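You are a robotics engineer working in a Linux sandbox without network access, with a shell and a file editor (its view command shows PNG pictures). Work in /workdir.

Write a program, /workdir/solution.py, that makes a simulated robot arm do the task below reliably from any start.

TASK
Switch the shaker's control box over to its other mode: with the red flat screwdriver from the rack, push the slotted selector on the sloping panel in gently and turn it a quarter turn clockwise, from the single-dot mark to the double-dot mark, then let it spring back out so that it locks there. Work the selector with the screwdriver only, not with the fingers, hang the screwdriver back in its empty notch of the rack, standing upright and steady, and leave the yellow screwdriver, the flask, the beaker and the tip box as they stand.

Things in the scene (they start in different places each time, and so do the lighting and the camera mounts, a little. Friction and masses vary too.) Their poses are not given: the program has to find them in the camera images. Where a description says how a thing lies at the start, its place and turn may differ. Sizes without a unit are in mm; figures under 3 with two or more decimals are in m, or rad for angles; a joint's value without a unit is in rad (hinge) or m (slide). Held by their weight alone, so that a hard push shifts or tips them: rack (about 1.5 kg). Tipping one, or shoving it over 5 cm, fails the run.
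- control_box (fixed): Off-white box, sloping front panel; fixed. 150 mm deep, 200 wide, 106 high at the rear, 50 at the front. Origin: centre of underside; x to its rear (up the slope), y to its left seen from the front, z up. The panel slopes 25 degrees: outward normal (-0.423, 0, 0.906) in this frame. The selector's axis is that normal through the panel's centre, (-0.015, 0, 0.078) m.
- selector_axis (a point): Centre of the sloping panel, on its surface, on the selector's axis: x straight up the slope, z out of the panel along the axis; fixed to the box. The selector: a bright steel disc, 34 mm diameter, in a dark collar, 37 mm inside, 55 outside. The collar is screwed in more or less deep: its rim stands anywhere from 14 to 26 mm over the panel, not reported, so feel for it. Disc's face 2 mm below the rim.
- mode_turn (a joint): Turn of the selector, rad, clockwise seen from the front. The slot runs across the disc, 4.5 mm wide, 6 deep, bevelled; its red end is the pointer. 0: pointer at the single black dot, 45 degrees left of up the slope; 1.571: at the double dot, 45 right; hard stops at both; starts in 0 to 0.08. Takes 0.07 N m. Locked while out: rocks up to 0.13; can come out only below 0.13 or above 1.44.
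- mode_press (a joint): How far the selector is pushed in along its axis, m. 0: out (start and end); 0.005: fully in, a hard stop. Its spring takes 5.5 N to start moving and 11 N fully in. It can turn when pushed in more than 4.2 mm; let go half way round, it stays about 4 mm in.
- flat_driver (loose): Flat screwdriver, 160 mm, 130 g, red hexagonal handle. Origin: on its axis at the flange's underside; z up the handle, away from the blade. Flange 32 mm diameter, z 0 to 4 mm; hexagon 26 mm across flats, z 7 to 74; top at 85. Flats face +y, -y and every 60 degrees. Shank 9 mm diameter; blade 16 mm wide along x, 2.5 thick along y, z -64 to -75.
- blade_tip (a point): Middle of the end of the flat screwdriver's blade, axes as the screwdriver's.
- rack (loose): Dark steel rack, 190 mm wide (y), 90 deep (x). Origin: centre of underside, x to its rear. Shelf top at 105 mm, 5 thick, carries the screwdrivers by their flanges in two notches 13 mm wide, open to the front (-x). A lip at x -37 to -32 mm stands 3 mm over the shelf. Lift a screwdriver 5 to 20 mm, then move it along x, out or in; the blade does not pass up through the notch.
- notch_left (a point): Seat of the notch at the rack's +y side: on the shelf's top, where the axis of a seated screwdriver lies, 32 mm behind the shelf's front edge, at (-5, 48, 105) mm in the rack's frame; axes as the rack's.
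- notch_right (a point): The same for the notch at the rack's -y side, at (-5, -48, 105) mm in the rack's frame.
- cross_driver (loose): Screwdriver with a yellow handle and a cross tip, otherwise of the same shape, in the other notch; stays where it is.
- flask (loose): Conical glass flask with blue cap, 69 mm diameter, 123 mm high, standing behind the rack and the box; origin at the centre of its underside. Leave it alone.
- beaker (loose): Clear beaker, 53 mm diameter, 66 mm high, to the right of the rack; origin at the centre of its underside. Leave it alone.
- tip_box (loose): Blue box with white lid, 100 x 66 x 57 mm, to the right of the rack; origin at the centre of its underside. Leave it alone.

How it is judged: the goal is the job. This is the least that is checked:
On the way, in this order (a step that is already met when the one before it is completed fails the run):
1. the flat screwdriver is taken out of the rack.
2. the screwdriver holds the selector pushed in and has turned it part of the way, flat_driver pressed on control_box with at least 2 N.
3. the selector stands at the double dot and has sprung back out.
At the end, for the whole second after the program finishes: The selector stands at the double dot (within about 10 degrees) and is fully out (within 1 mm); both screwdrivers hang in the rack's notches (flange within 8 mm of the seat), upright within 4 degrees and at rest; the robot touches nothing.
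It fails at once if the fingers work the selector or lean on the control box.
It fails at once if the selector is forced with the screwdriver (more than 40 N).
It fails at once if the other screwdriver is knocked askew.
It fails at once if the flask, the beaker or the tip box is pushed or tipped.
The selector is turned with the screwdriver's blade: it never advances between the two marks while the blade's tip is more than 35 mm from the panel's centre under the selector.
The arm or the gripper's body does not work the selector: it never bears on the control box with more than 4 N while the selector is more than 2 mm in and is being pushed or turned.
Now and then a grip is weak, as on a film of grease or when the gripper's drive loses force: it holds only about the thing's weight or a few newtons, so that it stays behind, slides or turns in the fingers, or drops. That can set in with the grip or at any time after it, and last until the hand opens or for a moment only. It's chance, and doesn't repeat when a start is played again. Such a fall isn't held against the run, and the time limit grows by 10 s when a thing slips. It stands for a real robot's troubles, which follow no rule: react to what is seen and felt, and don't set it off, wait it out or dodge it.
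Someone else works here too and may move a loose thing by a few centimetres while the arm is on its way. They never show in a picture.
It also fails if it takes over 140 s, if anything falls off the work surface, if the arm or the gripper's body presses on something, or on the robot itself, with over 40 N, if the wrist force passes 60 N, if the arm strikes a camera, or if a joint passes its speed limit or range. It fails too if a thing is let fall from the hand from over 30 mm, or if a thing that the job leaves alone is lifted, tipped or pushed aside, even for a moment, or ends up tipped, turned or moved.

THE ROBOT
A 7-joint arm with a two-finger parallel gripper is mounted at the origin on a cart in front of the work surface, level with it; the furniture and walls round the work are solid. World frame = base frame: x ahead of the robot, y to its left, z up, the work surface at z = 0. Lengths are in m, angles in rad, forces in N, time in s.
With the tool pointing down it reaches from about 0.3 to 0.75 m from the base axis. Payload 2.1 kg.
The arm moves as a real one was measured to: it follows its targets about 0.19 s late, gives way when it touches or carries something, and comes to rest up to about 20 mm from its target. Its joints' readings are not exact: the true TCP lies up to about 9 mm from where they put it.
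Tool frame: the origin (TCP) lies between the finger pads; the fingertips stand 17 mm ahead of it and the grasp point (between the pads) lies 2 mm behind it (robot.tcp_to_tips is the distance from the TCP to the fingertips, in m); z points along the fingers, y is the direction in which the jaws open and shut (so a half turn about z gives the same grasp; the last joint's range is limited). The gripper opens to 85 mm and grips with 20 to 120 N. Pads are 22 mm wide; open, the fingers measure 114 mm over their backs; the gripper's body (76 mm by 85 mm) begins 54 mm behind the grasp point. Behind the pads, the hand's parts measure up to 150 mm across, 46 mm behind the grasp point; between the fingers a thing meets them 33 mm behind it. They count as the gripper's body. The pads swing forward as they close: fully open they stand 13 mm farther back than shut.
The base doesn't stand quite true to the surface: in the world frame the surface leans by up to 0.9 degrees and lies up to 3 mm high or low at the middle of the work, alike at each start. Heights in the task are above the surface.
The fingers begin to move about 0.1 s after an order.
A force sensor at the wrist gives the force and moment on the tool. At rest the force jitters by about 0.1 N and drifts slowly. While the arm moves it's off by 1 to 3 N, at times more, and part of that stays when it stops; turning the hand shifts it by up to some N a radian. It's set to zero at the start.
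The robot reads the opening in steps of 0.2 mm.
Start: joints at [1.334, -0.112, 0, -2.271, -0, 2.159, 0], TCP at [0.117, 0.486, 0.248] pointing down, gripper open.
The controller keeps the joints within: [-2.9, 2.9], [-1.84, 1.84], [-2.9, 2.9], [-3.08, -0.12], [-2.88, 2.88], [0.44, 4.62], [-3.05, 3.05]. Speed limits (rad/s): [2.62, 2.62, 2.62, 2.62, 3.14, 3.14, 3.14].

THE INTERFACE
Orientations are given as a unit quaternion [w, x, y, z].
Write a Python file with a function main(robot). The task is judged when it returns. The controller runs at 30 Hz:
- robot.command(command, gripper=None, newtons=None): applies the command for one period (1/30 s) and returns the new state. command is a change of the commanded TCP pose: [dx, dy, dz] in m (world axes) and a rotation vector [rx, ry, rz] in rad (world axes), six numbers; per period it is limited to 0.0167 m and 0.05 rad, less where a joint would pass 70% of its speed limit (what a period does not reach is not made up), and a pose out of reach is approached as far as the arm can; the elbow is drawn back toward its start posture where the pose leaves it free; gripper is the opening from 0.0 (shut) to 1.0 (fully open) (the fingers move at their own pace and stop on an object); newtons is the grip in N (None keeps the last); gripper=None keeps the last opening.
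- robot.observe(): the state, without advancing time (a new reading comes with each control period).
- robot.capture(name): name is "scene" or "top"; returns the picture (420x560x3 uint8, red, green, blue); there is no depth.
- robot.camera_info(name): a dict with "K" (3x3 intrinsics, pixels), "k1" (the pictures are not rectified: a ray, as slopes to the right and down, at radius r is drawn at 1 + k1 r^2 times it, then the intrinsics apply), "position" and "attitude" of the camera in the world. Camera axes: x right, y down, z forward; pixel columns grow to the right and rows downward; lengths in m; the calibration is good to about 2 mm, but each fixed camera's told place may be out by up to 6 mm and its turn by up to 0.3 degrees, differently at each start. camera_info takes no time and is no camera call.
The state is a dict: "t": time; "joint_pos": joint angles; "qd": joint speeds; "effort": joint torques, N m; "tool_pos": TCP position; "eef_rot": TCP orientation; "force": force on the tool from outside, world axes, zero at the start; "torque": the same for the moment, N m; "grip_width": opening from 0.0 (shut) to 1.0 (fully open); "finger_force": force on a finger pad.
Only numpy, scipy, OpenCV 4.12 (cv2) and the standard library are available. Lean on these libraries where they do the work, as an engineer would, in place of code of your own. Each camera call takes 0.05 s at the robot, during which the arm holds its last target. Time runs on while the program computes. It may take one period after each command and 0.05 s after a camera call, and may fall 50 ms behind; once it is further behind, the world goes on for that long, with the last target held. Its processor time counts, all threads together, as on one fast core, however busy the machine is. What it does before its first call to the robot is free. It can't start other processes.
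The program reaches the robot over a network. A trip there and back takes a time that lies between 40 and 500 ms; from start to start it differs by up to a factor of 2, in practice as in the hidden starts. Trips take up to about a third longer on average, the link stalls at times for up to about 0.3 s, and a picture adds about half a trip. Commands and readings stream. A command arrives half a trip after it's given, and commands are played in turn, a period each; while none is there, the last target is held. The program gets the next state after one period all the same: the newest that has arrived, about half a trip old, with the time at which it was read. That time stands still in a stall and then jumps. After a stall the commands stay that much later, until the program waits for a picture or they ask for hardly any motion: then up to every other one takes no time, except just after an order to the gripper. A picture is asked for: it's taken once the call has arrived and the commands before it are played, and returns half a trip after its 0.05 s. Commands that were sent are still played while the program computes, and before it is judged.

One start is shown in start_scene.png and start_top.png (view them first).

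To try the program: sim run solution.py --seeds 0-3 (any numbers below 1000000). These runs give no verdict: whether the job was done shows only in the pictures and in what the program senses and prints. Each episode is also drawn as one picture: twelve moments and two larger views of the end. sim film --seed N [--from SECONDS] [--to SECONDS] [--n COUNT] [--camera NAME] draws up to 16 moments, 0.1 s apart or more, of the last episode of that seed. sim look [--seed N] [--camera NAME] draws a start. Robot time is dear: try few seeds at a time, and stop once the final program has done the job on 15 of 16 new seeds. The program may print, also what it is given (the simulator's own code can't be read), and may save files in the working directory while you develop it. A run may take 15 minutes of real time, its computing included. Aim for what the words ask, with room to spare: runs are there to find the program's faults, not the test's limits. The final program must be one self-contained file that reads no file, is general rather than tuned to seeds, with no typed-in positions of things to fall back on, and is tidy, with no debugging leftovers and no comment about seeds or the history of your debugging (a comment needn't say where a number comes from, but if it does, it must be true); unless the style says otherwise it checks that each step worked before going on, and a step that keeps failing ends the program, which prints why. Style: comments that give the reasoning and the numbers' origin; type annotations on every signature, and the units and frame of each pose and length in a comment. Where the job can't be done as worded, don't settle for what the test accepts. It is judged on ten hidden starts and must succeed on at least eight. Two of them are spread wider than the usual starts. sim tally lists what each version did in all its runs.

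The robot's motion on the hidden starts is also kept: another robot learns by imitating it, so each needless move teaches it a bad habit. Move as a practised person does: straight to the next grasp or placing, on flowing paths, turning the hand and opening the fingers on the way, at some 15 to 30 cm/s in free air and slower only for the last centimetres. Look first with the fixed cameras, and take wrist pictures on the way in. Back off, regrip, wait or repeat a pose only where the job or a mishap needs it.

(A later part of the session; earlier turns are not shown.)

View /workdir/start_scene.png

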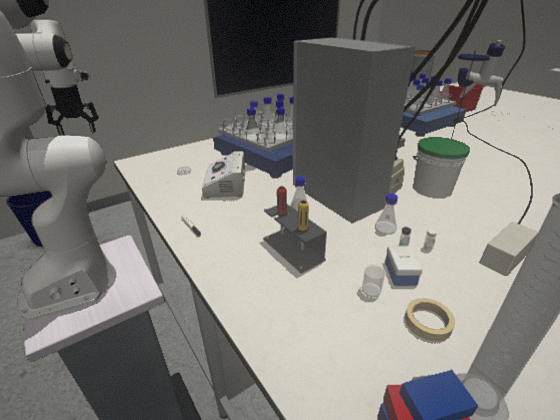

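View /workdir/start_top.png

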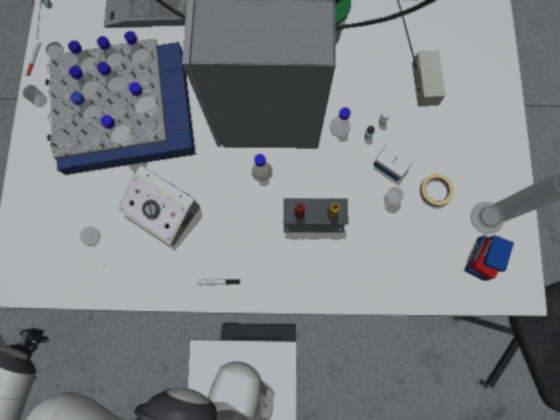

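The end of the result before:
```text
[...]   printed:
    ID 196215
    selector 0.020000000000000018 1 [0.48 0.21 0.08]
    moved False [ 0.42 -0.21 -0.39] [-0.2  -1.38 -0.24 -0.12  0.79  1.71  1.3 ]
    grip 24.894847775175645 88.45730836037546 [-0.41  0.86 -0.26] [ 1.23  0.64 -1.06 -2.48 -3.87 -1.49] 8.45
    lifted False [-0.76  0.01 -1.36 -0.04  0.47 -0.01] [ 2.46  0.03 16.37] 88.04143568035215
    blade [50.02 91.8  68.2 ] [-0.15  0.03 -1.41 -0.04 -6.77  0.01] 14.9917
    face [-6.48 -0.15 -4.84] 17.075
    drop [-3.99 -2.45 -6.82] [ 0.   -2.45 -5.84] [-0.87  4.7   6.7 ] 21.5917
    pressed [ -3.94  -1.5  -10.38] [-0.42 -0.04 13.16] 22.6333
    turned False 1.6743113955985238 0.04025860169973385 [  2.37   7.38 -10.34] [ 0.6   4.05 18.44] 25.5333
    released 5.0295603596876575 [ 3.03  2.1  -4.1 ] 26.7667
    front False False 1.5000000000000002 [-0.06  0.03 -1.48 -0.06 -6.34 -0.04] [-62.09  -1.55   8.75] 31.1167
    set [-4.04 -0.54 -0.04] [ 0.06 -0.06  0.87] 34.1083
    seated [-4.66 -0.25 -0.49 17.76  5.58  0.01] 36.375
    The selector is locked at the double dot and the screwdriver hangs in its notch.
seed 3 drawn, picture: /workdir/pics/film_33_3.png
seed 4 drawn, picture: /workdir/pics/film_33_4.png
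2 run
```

```bash
cd /workdir; export OMP_NUM_THREADS=1; python3 dev/tp.py t4_3 0 36; python3 dev/lp.py t4_3 5 20; cat > dev/pv2.py <<'E'
from lib import *
from pv import pics
P=pics(sys.argv[1]); ims=[]
for i in ([int(a) for a in sys.argv[2:]] or range(2,len(P))):
    p=P[i]; j=i
    while j<len(P)-1 and P[j].name!='scene': j+=1
    s=P[min(j+1,len(P)-1)].scene; s0=p.scene
    if (s0.held is None)!=(s.held is None): s=s0
    x=s.state
    c=S.carry(S.hand_pose(x,p.joints),(0,0,0.06))
    im=overlay(p,x,[s.hand_sighting(p,0),s.handle_sighting(p,0),s.shank_sighting(p,0),s.rack_sighting(p,0),s.yellow_sighting(p,0)],c,60,4); cv2.putText(im,'%d %.1f'%(i,p.t),(5,20),0,.7,(0,0,255),2); ims.append(im)
cv2.imwrite('pics/m.png',mont(ims,4))
E
python3 dev/pv2.py t4_3
```

View /workdir/pics/m.png

View /workdir/pics/p2.png

View /workdir/pics/p.png

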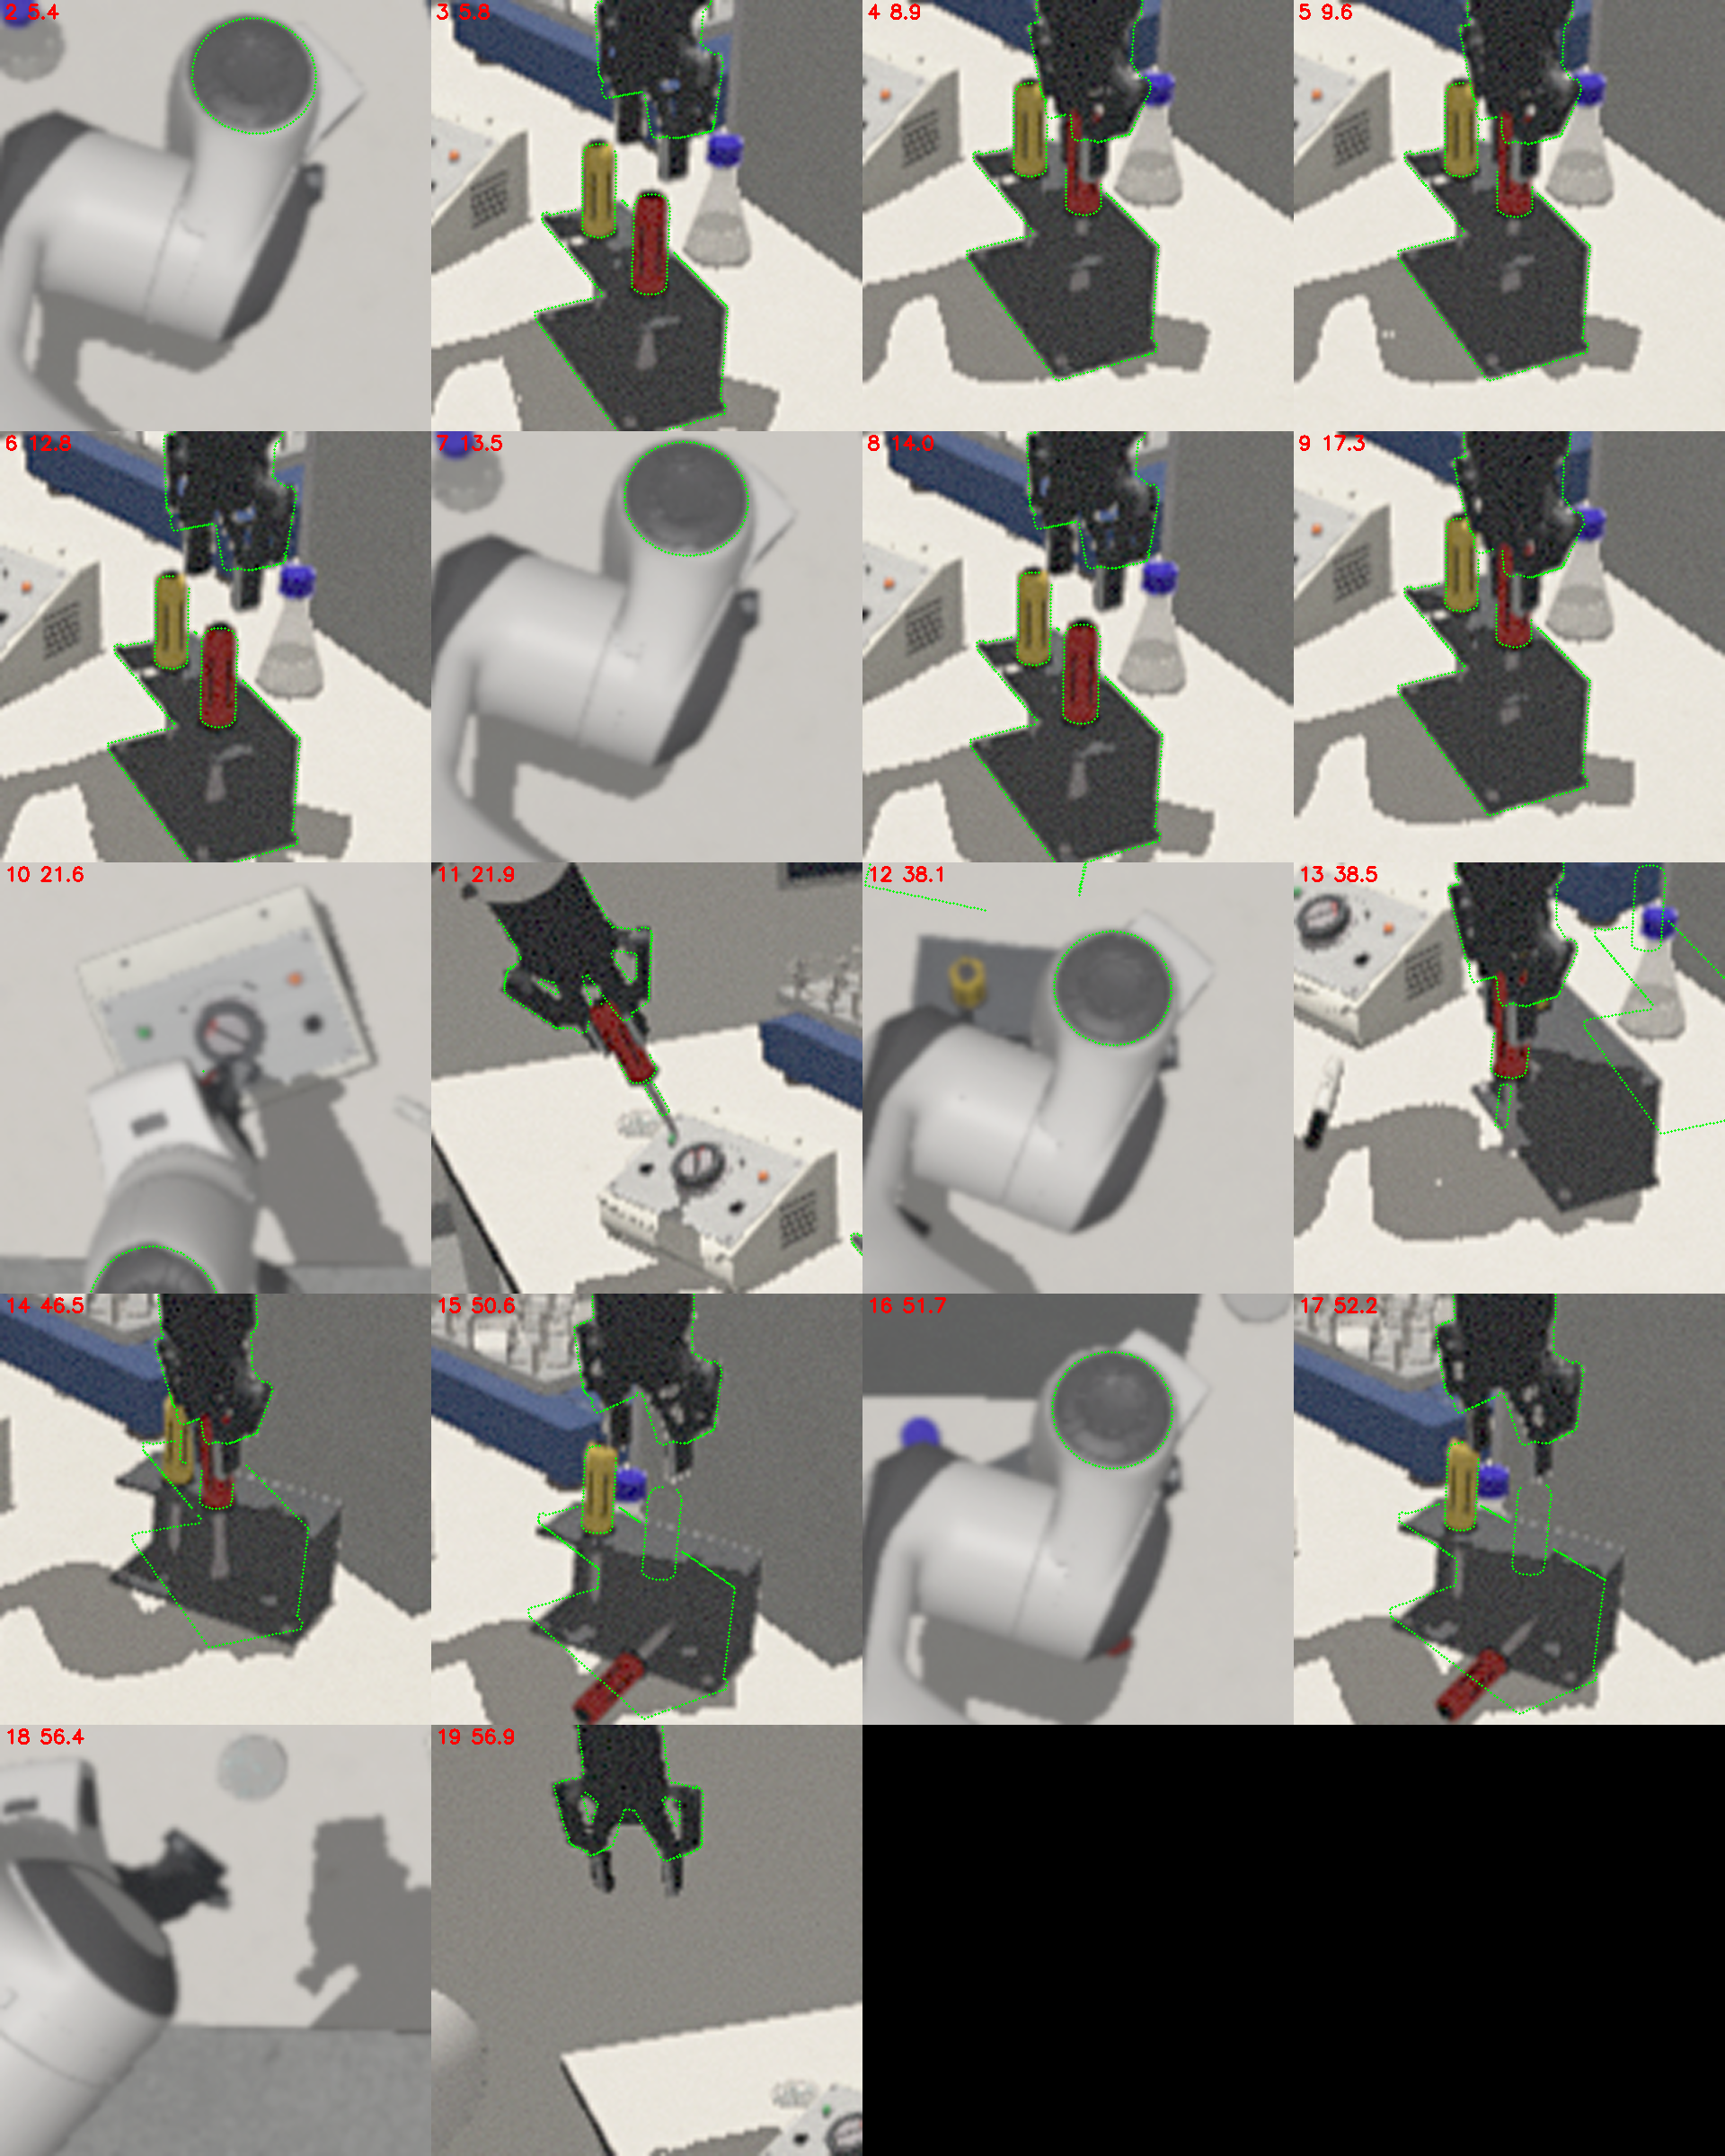

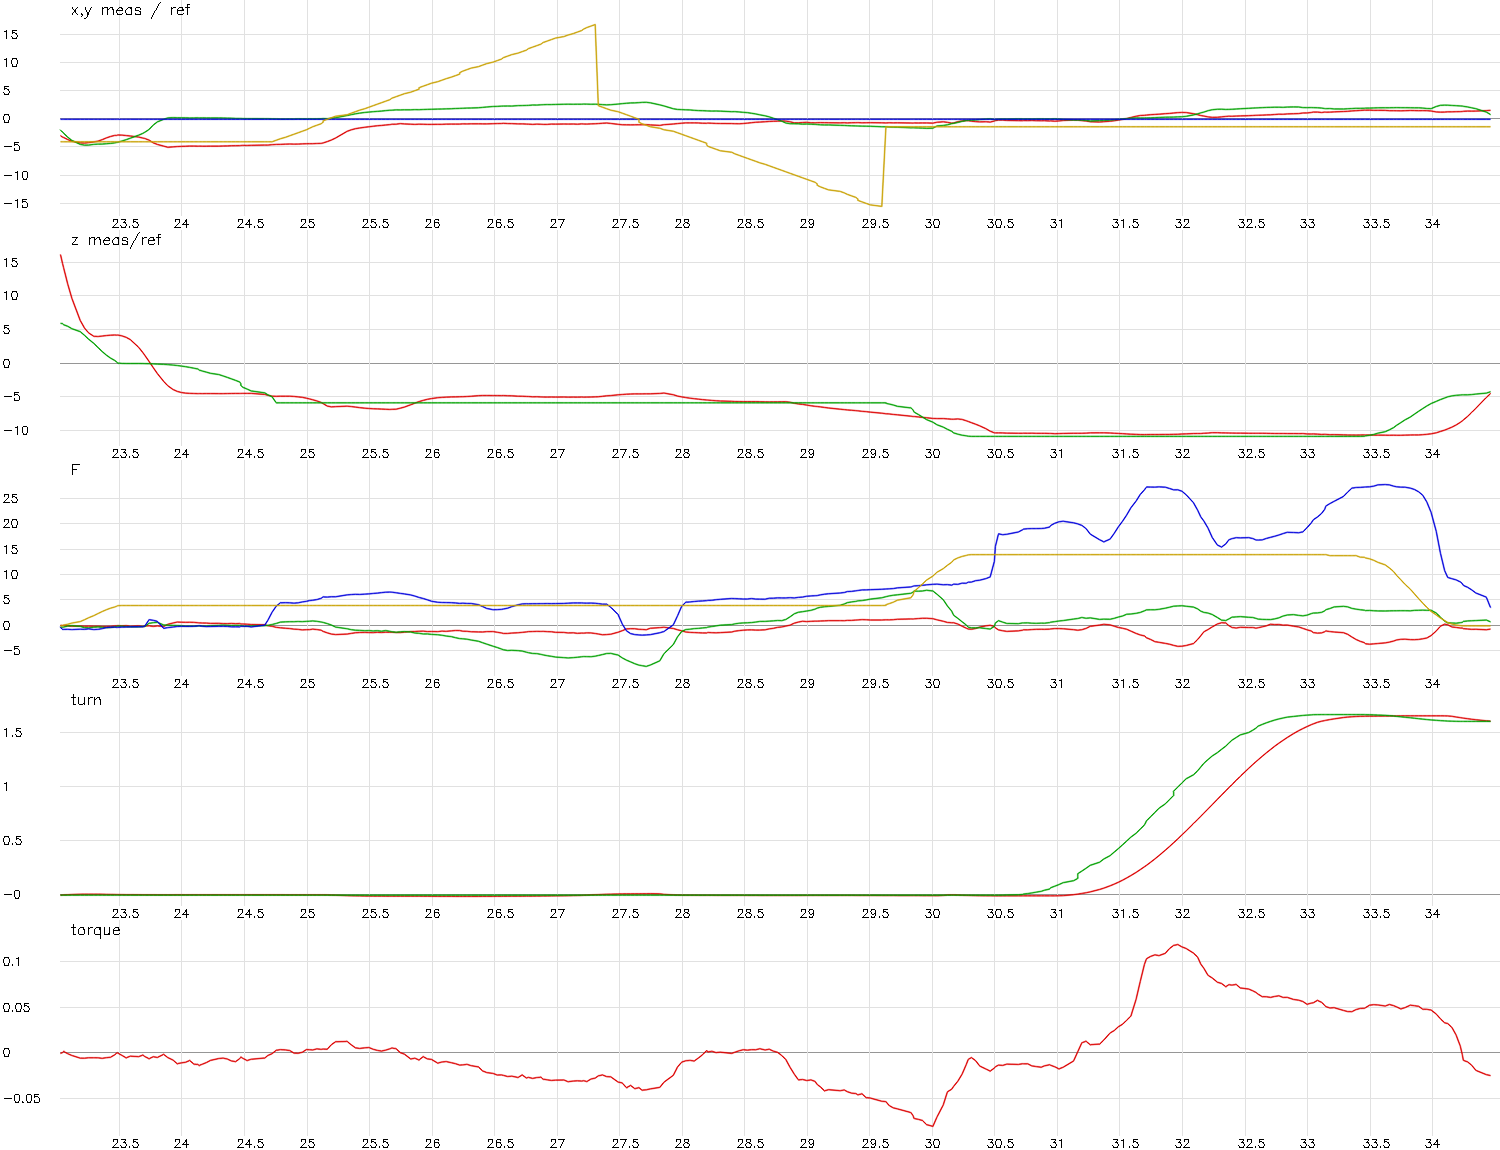

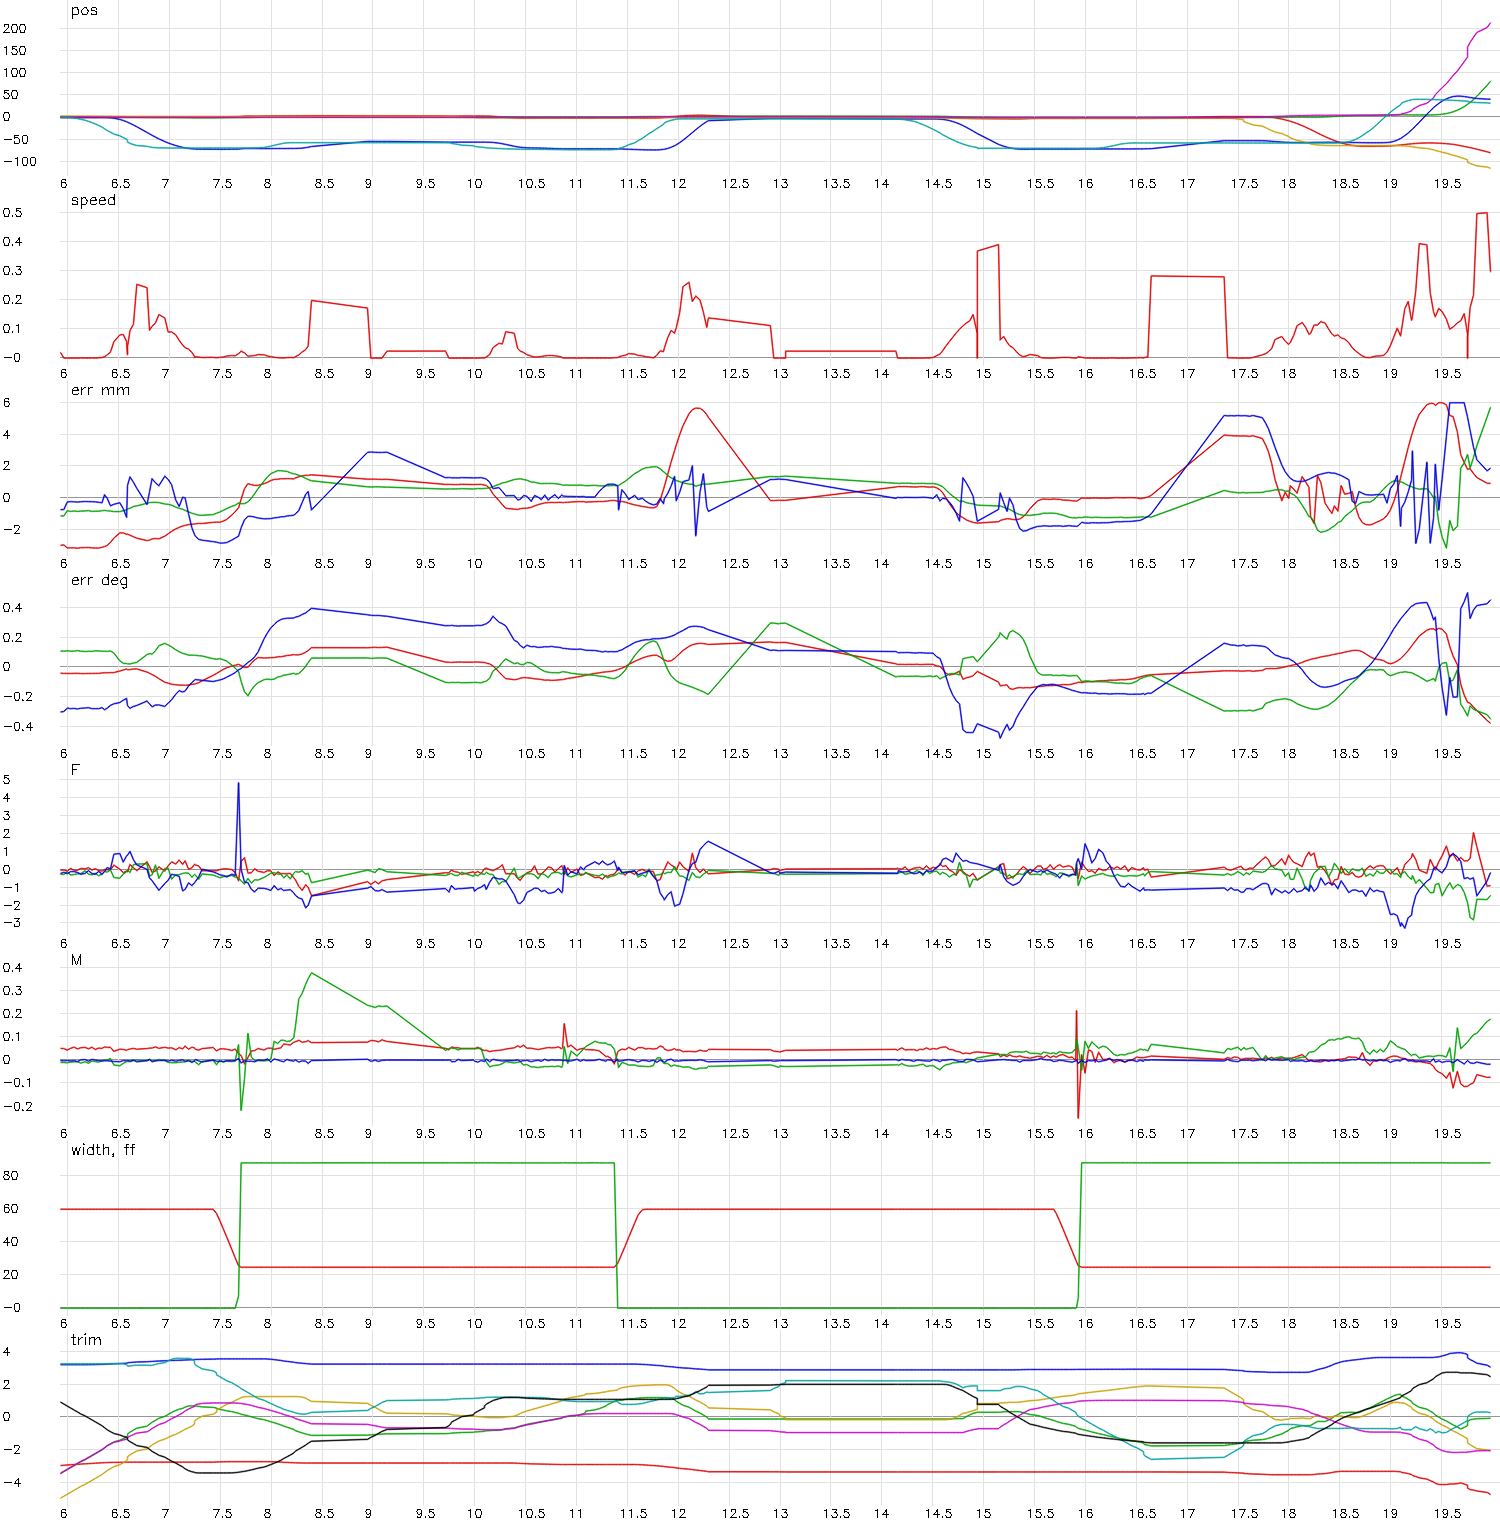

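```bash
cd /workdir; python3 - <<'E'
import sys; sys.path.insert(0,'dev'); from ed import *
between('src/c_arm.py','    def step(self, goal','    def read(self','''    def step(self, goal: Array, push: Array | None = None, opening: float | None = None,
             newtons: float | None = None) -> None:
        """Command one period toward a tool pose.

        push is the force and moment (N, N m about the TCP, world axes) to exert on a thing being
        touched; while one is given, the thing's resistance is not fought. opening is the pads' gap (m).
        """
        change, jacobian = reach_toward(self.posture, goal)
        # The goal before this one is played now, so that its speed and acceleration are known.
        speed = (change + self.stride) / (2 * PERIOD)
        acceleration = np.clip((change - self.stride) / PERIOD ** 2, -4, 4)
        now, self.goal = self.goal, goal
        self.posture, self.stride = self.posture + change, change
        self.trail.append(goal)
        if push is None:
            error = np.linalg.pinv(jacobian) @ self.error() * (self.stale < 3)
            error -= np.clip(error, -0.001, 0.001)  # a joint this close is left in peace
            # Friction turns round within a milliradian of travel. Cancelling less than all of it
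            # cannot drive a joint past its goal, however late the readings are.
            self.sliding = np.clip(self.sliding + (change + 2.5 * PERIOD * error) / 0.001, -1, 1)
            if np.abs(speed).max() < 0.25:  # in a fast move the errors are of another kind
                self.trim = np.clip(self.trim + 0.9 * PERIOD * np.clip(error, -0.004, 0.004), -0.012, 0.012)
        else:  # whatever is added for a joint that cannot move would end up in the contact
            self.sliding += 0.3 * (np.clip(speed / 0.015, -1, 1) - self.sliding)
        wrist = jacobian[:3] + np.cross(jacobian[3:], -0.25 * goal[:3, 2], axis=0)
        wrench = np.array([0, 0, TOOL_LOAD + self.payload, 0, 0, 0]) + (0 if push is None else push)
        torque = (0.85 * JOINT_FRICTION * self.sliding + JOINT_LOAD + jacobian.T @ wrench
                  + 0.9 * (JOINT_DAMPER + jacobian.T @ TOOL_DAMPER @ jacobian) @ speed
                  + (JOINT_INERTIA + WRIST_MASS * wrist.T @ wrist) @ acceleration)
        offset = np.linalg.solve(JOINT_SPRING + jacobian.T @ TOOL_SPRING @ jacobian, torque)
        command = gap(displaced(now, jacobian @ (offset + self.trim)), self.sent)
        # Stay inside the controller's limits per period (task), since it does not make up for a cut.
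        joint_speed = np.abs(np.linalg.pinv(jacobian) @ command).max() / PERIOD
        command /= max(1.0, np.linalg.norm(command[:3]) / 0.016, np.linalg.norm(command[3:]) / 0.049,
                       joint_speed / 1.6)
        self.sent = displaced(self.sent, command)
        self.read(self.robot.command(command, None if opening is None else opening / FULL_OPENING, newtons))

''')
edit('src/c_arm.py','self.speed = np.zeros(7)  # rad/s, of the posture','self.stride = np.zeros(7)  # rad: their last change')
s=open('dev/fit4.py').read()
a=s.index("for f,lo,hi,bad in"); b=s.index("n=len(rows)")
s=s[:a]+'''for f in sys.argv[1:]:
    D=pickle.load(open('data/%s.pkl'%f,'rb')); L=D['log']; t=np.array([l[2]['t'] for l in L]); ff=np.array([l[2]['finger_force'] for l in L])>5
    F=np.array([l[2]['force'] for l in L]); bad=(np.linalg.norm(F-np.outer(ff,[0,0,-1.28]),axis=1)>3.5)|(np.abs(np.gradient(ff*1.))>0)
    if D.get('touch'): T=np.array(D['touch'])[:,0]; bad|=np.isin(t,T)
    bad=np.convolve(bad,np.ones(25),'same')>0
    add([l[1] for l in L],[l[2] for l in L],sorted({0,len(L),*[p['n'] for p in D['pics']]}),lambda g:1.28*np.interp(g,t,ff),lambda g:np.interp(g,t,bad)==0)
'''+s[b:]
s=s.replace("x0=np.r_[47,43.6,67,33.3,33,24,14.4,200,8.6,5.4,7.6,3.6,6.7,3.4,2.8,2.3,20,.6,S.JOINT_FRICTION,np.zeros(7),1.5,[.3,.5,.3,.2,.1,.1,.1],3.5,0,0,0]","x0=np.r_[np.diag(S.JOINT_SPRING),220,9.4,np.diag(S.JOINT_DAMPER),19,1.1,S.JOINT_FRICTION,S.JOINT_LOAD,1.6,np.diag(S.JOINT_INERTIA),3.3,0,0.4,-.3]").replace('range(12)','range(8)')
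open('dev/fit4.py','w').write(s)
E
export OMP_NUM_THREADS=2; time python3 dev/fit4.py t1_1 t2_1 t2_2 t3_13 t4_3 t4_4 | head -20
```

```text
71
0 0.4654055099268345 [1.642 5.352 5.458 2.052 2.697 1.746 2.448]
1 0.41681644834234455 [1.516 5.085 5.32  1.99  2.651 1.666 2.386]
2 0.4062434485493551 [1.475 4.919 5.221 1.97  2.632 1.637 2.344]
3 0.4036518992264375 [1.46  4.871 5.197 1.975 2.622 1.633 2.335]
4 0.40245964043769433 [1.454 4.851 5.189 1.982 2.617 1.632 2.332]
5 0.4018121970960208 [1.45  4.847 5.189 1.988 2.615 1.633 2.333]
6 0.4014967460822003 [1.449 4.846 5.19  1.992 2.614 1.632 2.334]
7 0.4013667522585804 [1.448 4.845 5.19  1.994 2.614 1.632 2.334]
Kq [82.761 35.582 84.765 30.363 34.06  25.415 10.871]
Kx [204.753  11.099]
Dq [9.936 6.464 7.892 6.257 3.509 3.009 1.381]
Dx [19.729  1.463]
f [0.806 0.829 0.766 0.847 0.836 0.794 0.495]
b [-0.53  -0.12   0.318 -0.354 -0.187 -0.352  0.011]
w 1.6811969063525274
Mq [0.194 0.587 0.315 0.304 0.059 0.085 0.029]
m 3.321899469818182
null [0.461 0.502]
[0.405 0.4   0.41  0.4   0.393 0.4   0.409 0.398 0.404 0.409 0.397 0.365 0.353 0.367 0.322 0.382 0.452 0.35  0.518 0.519 0.419 0.47  0.512 0.461 0.447 0.503 0.507 0.426

real	0m44.280s
user	0m43.114s
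sys	0m2.344s
```

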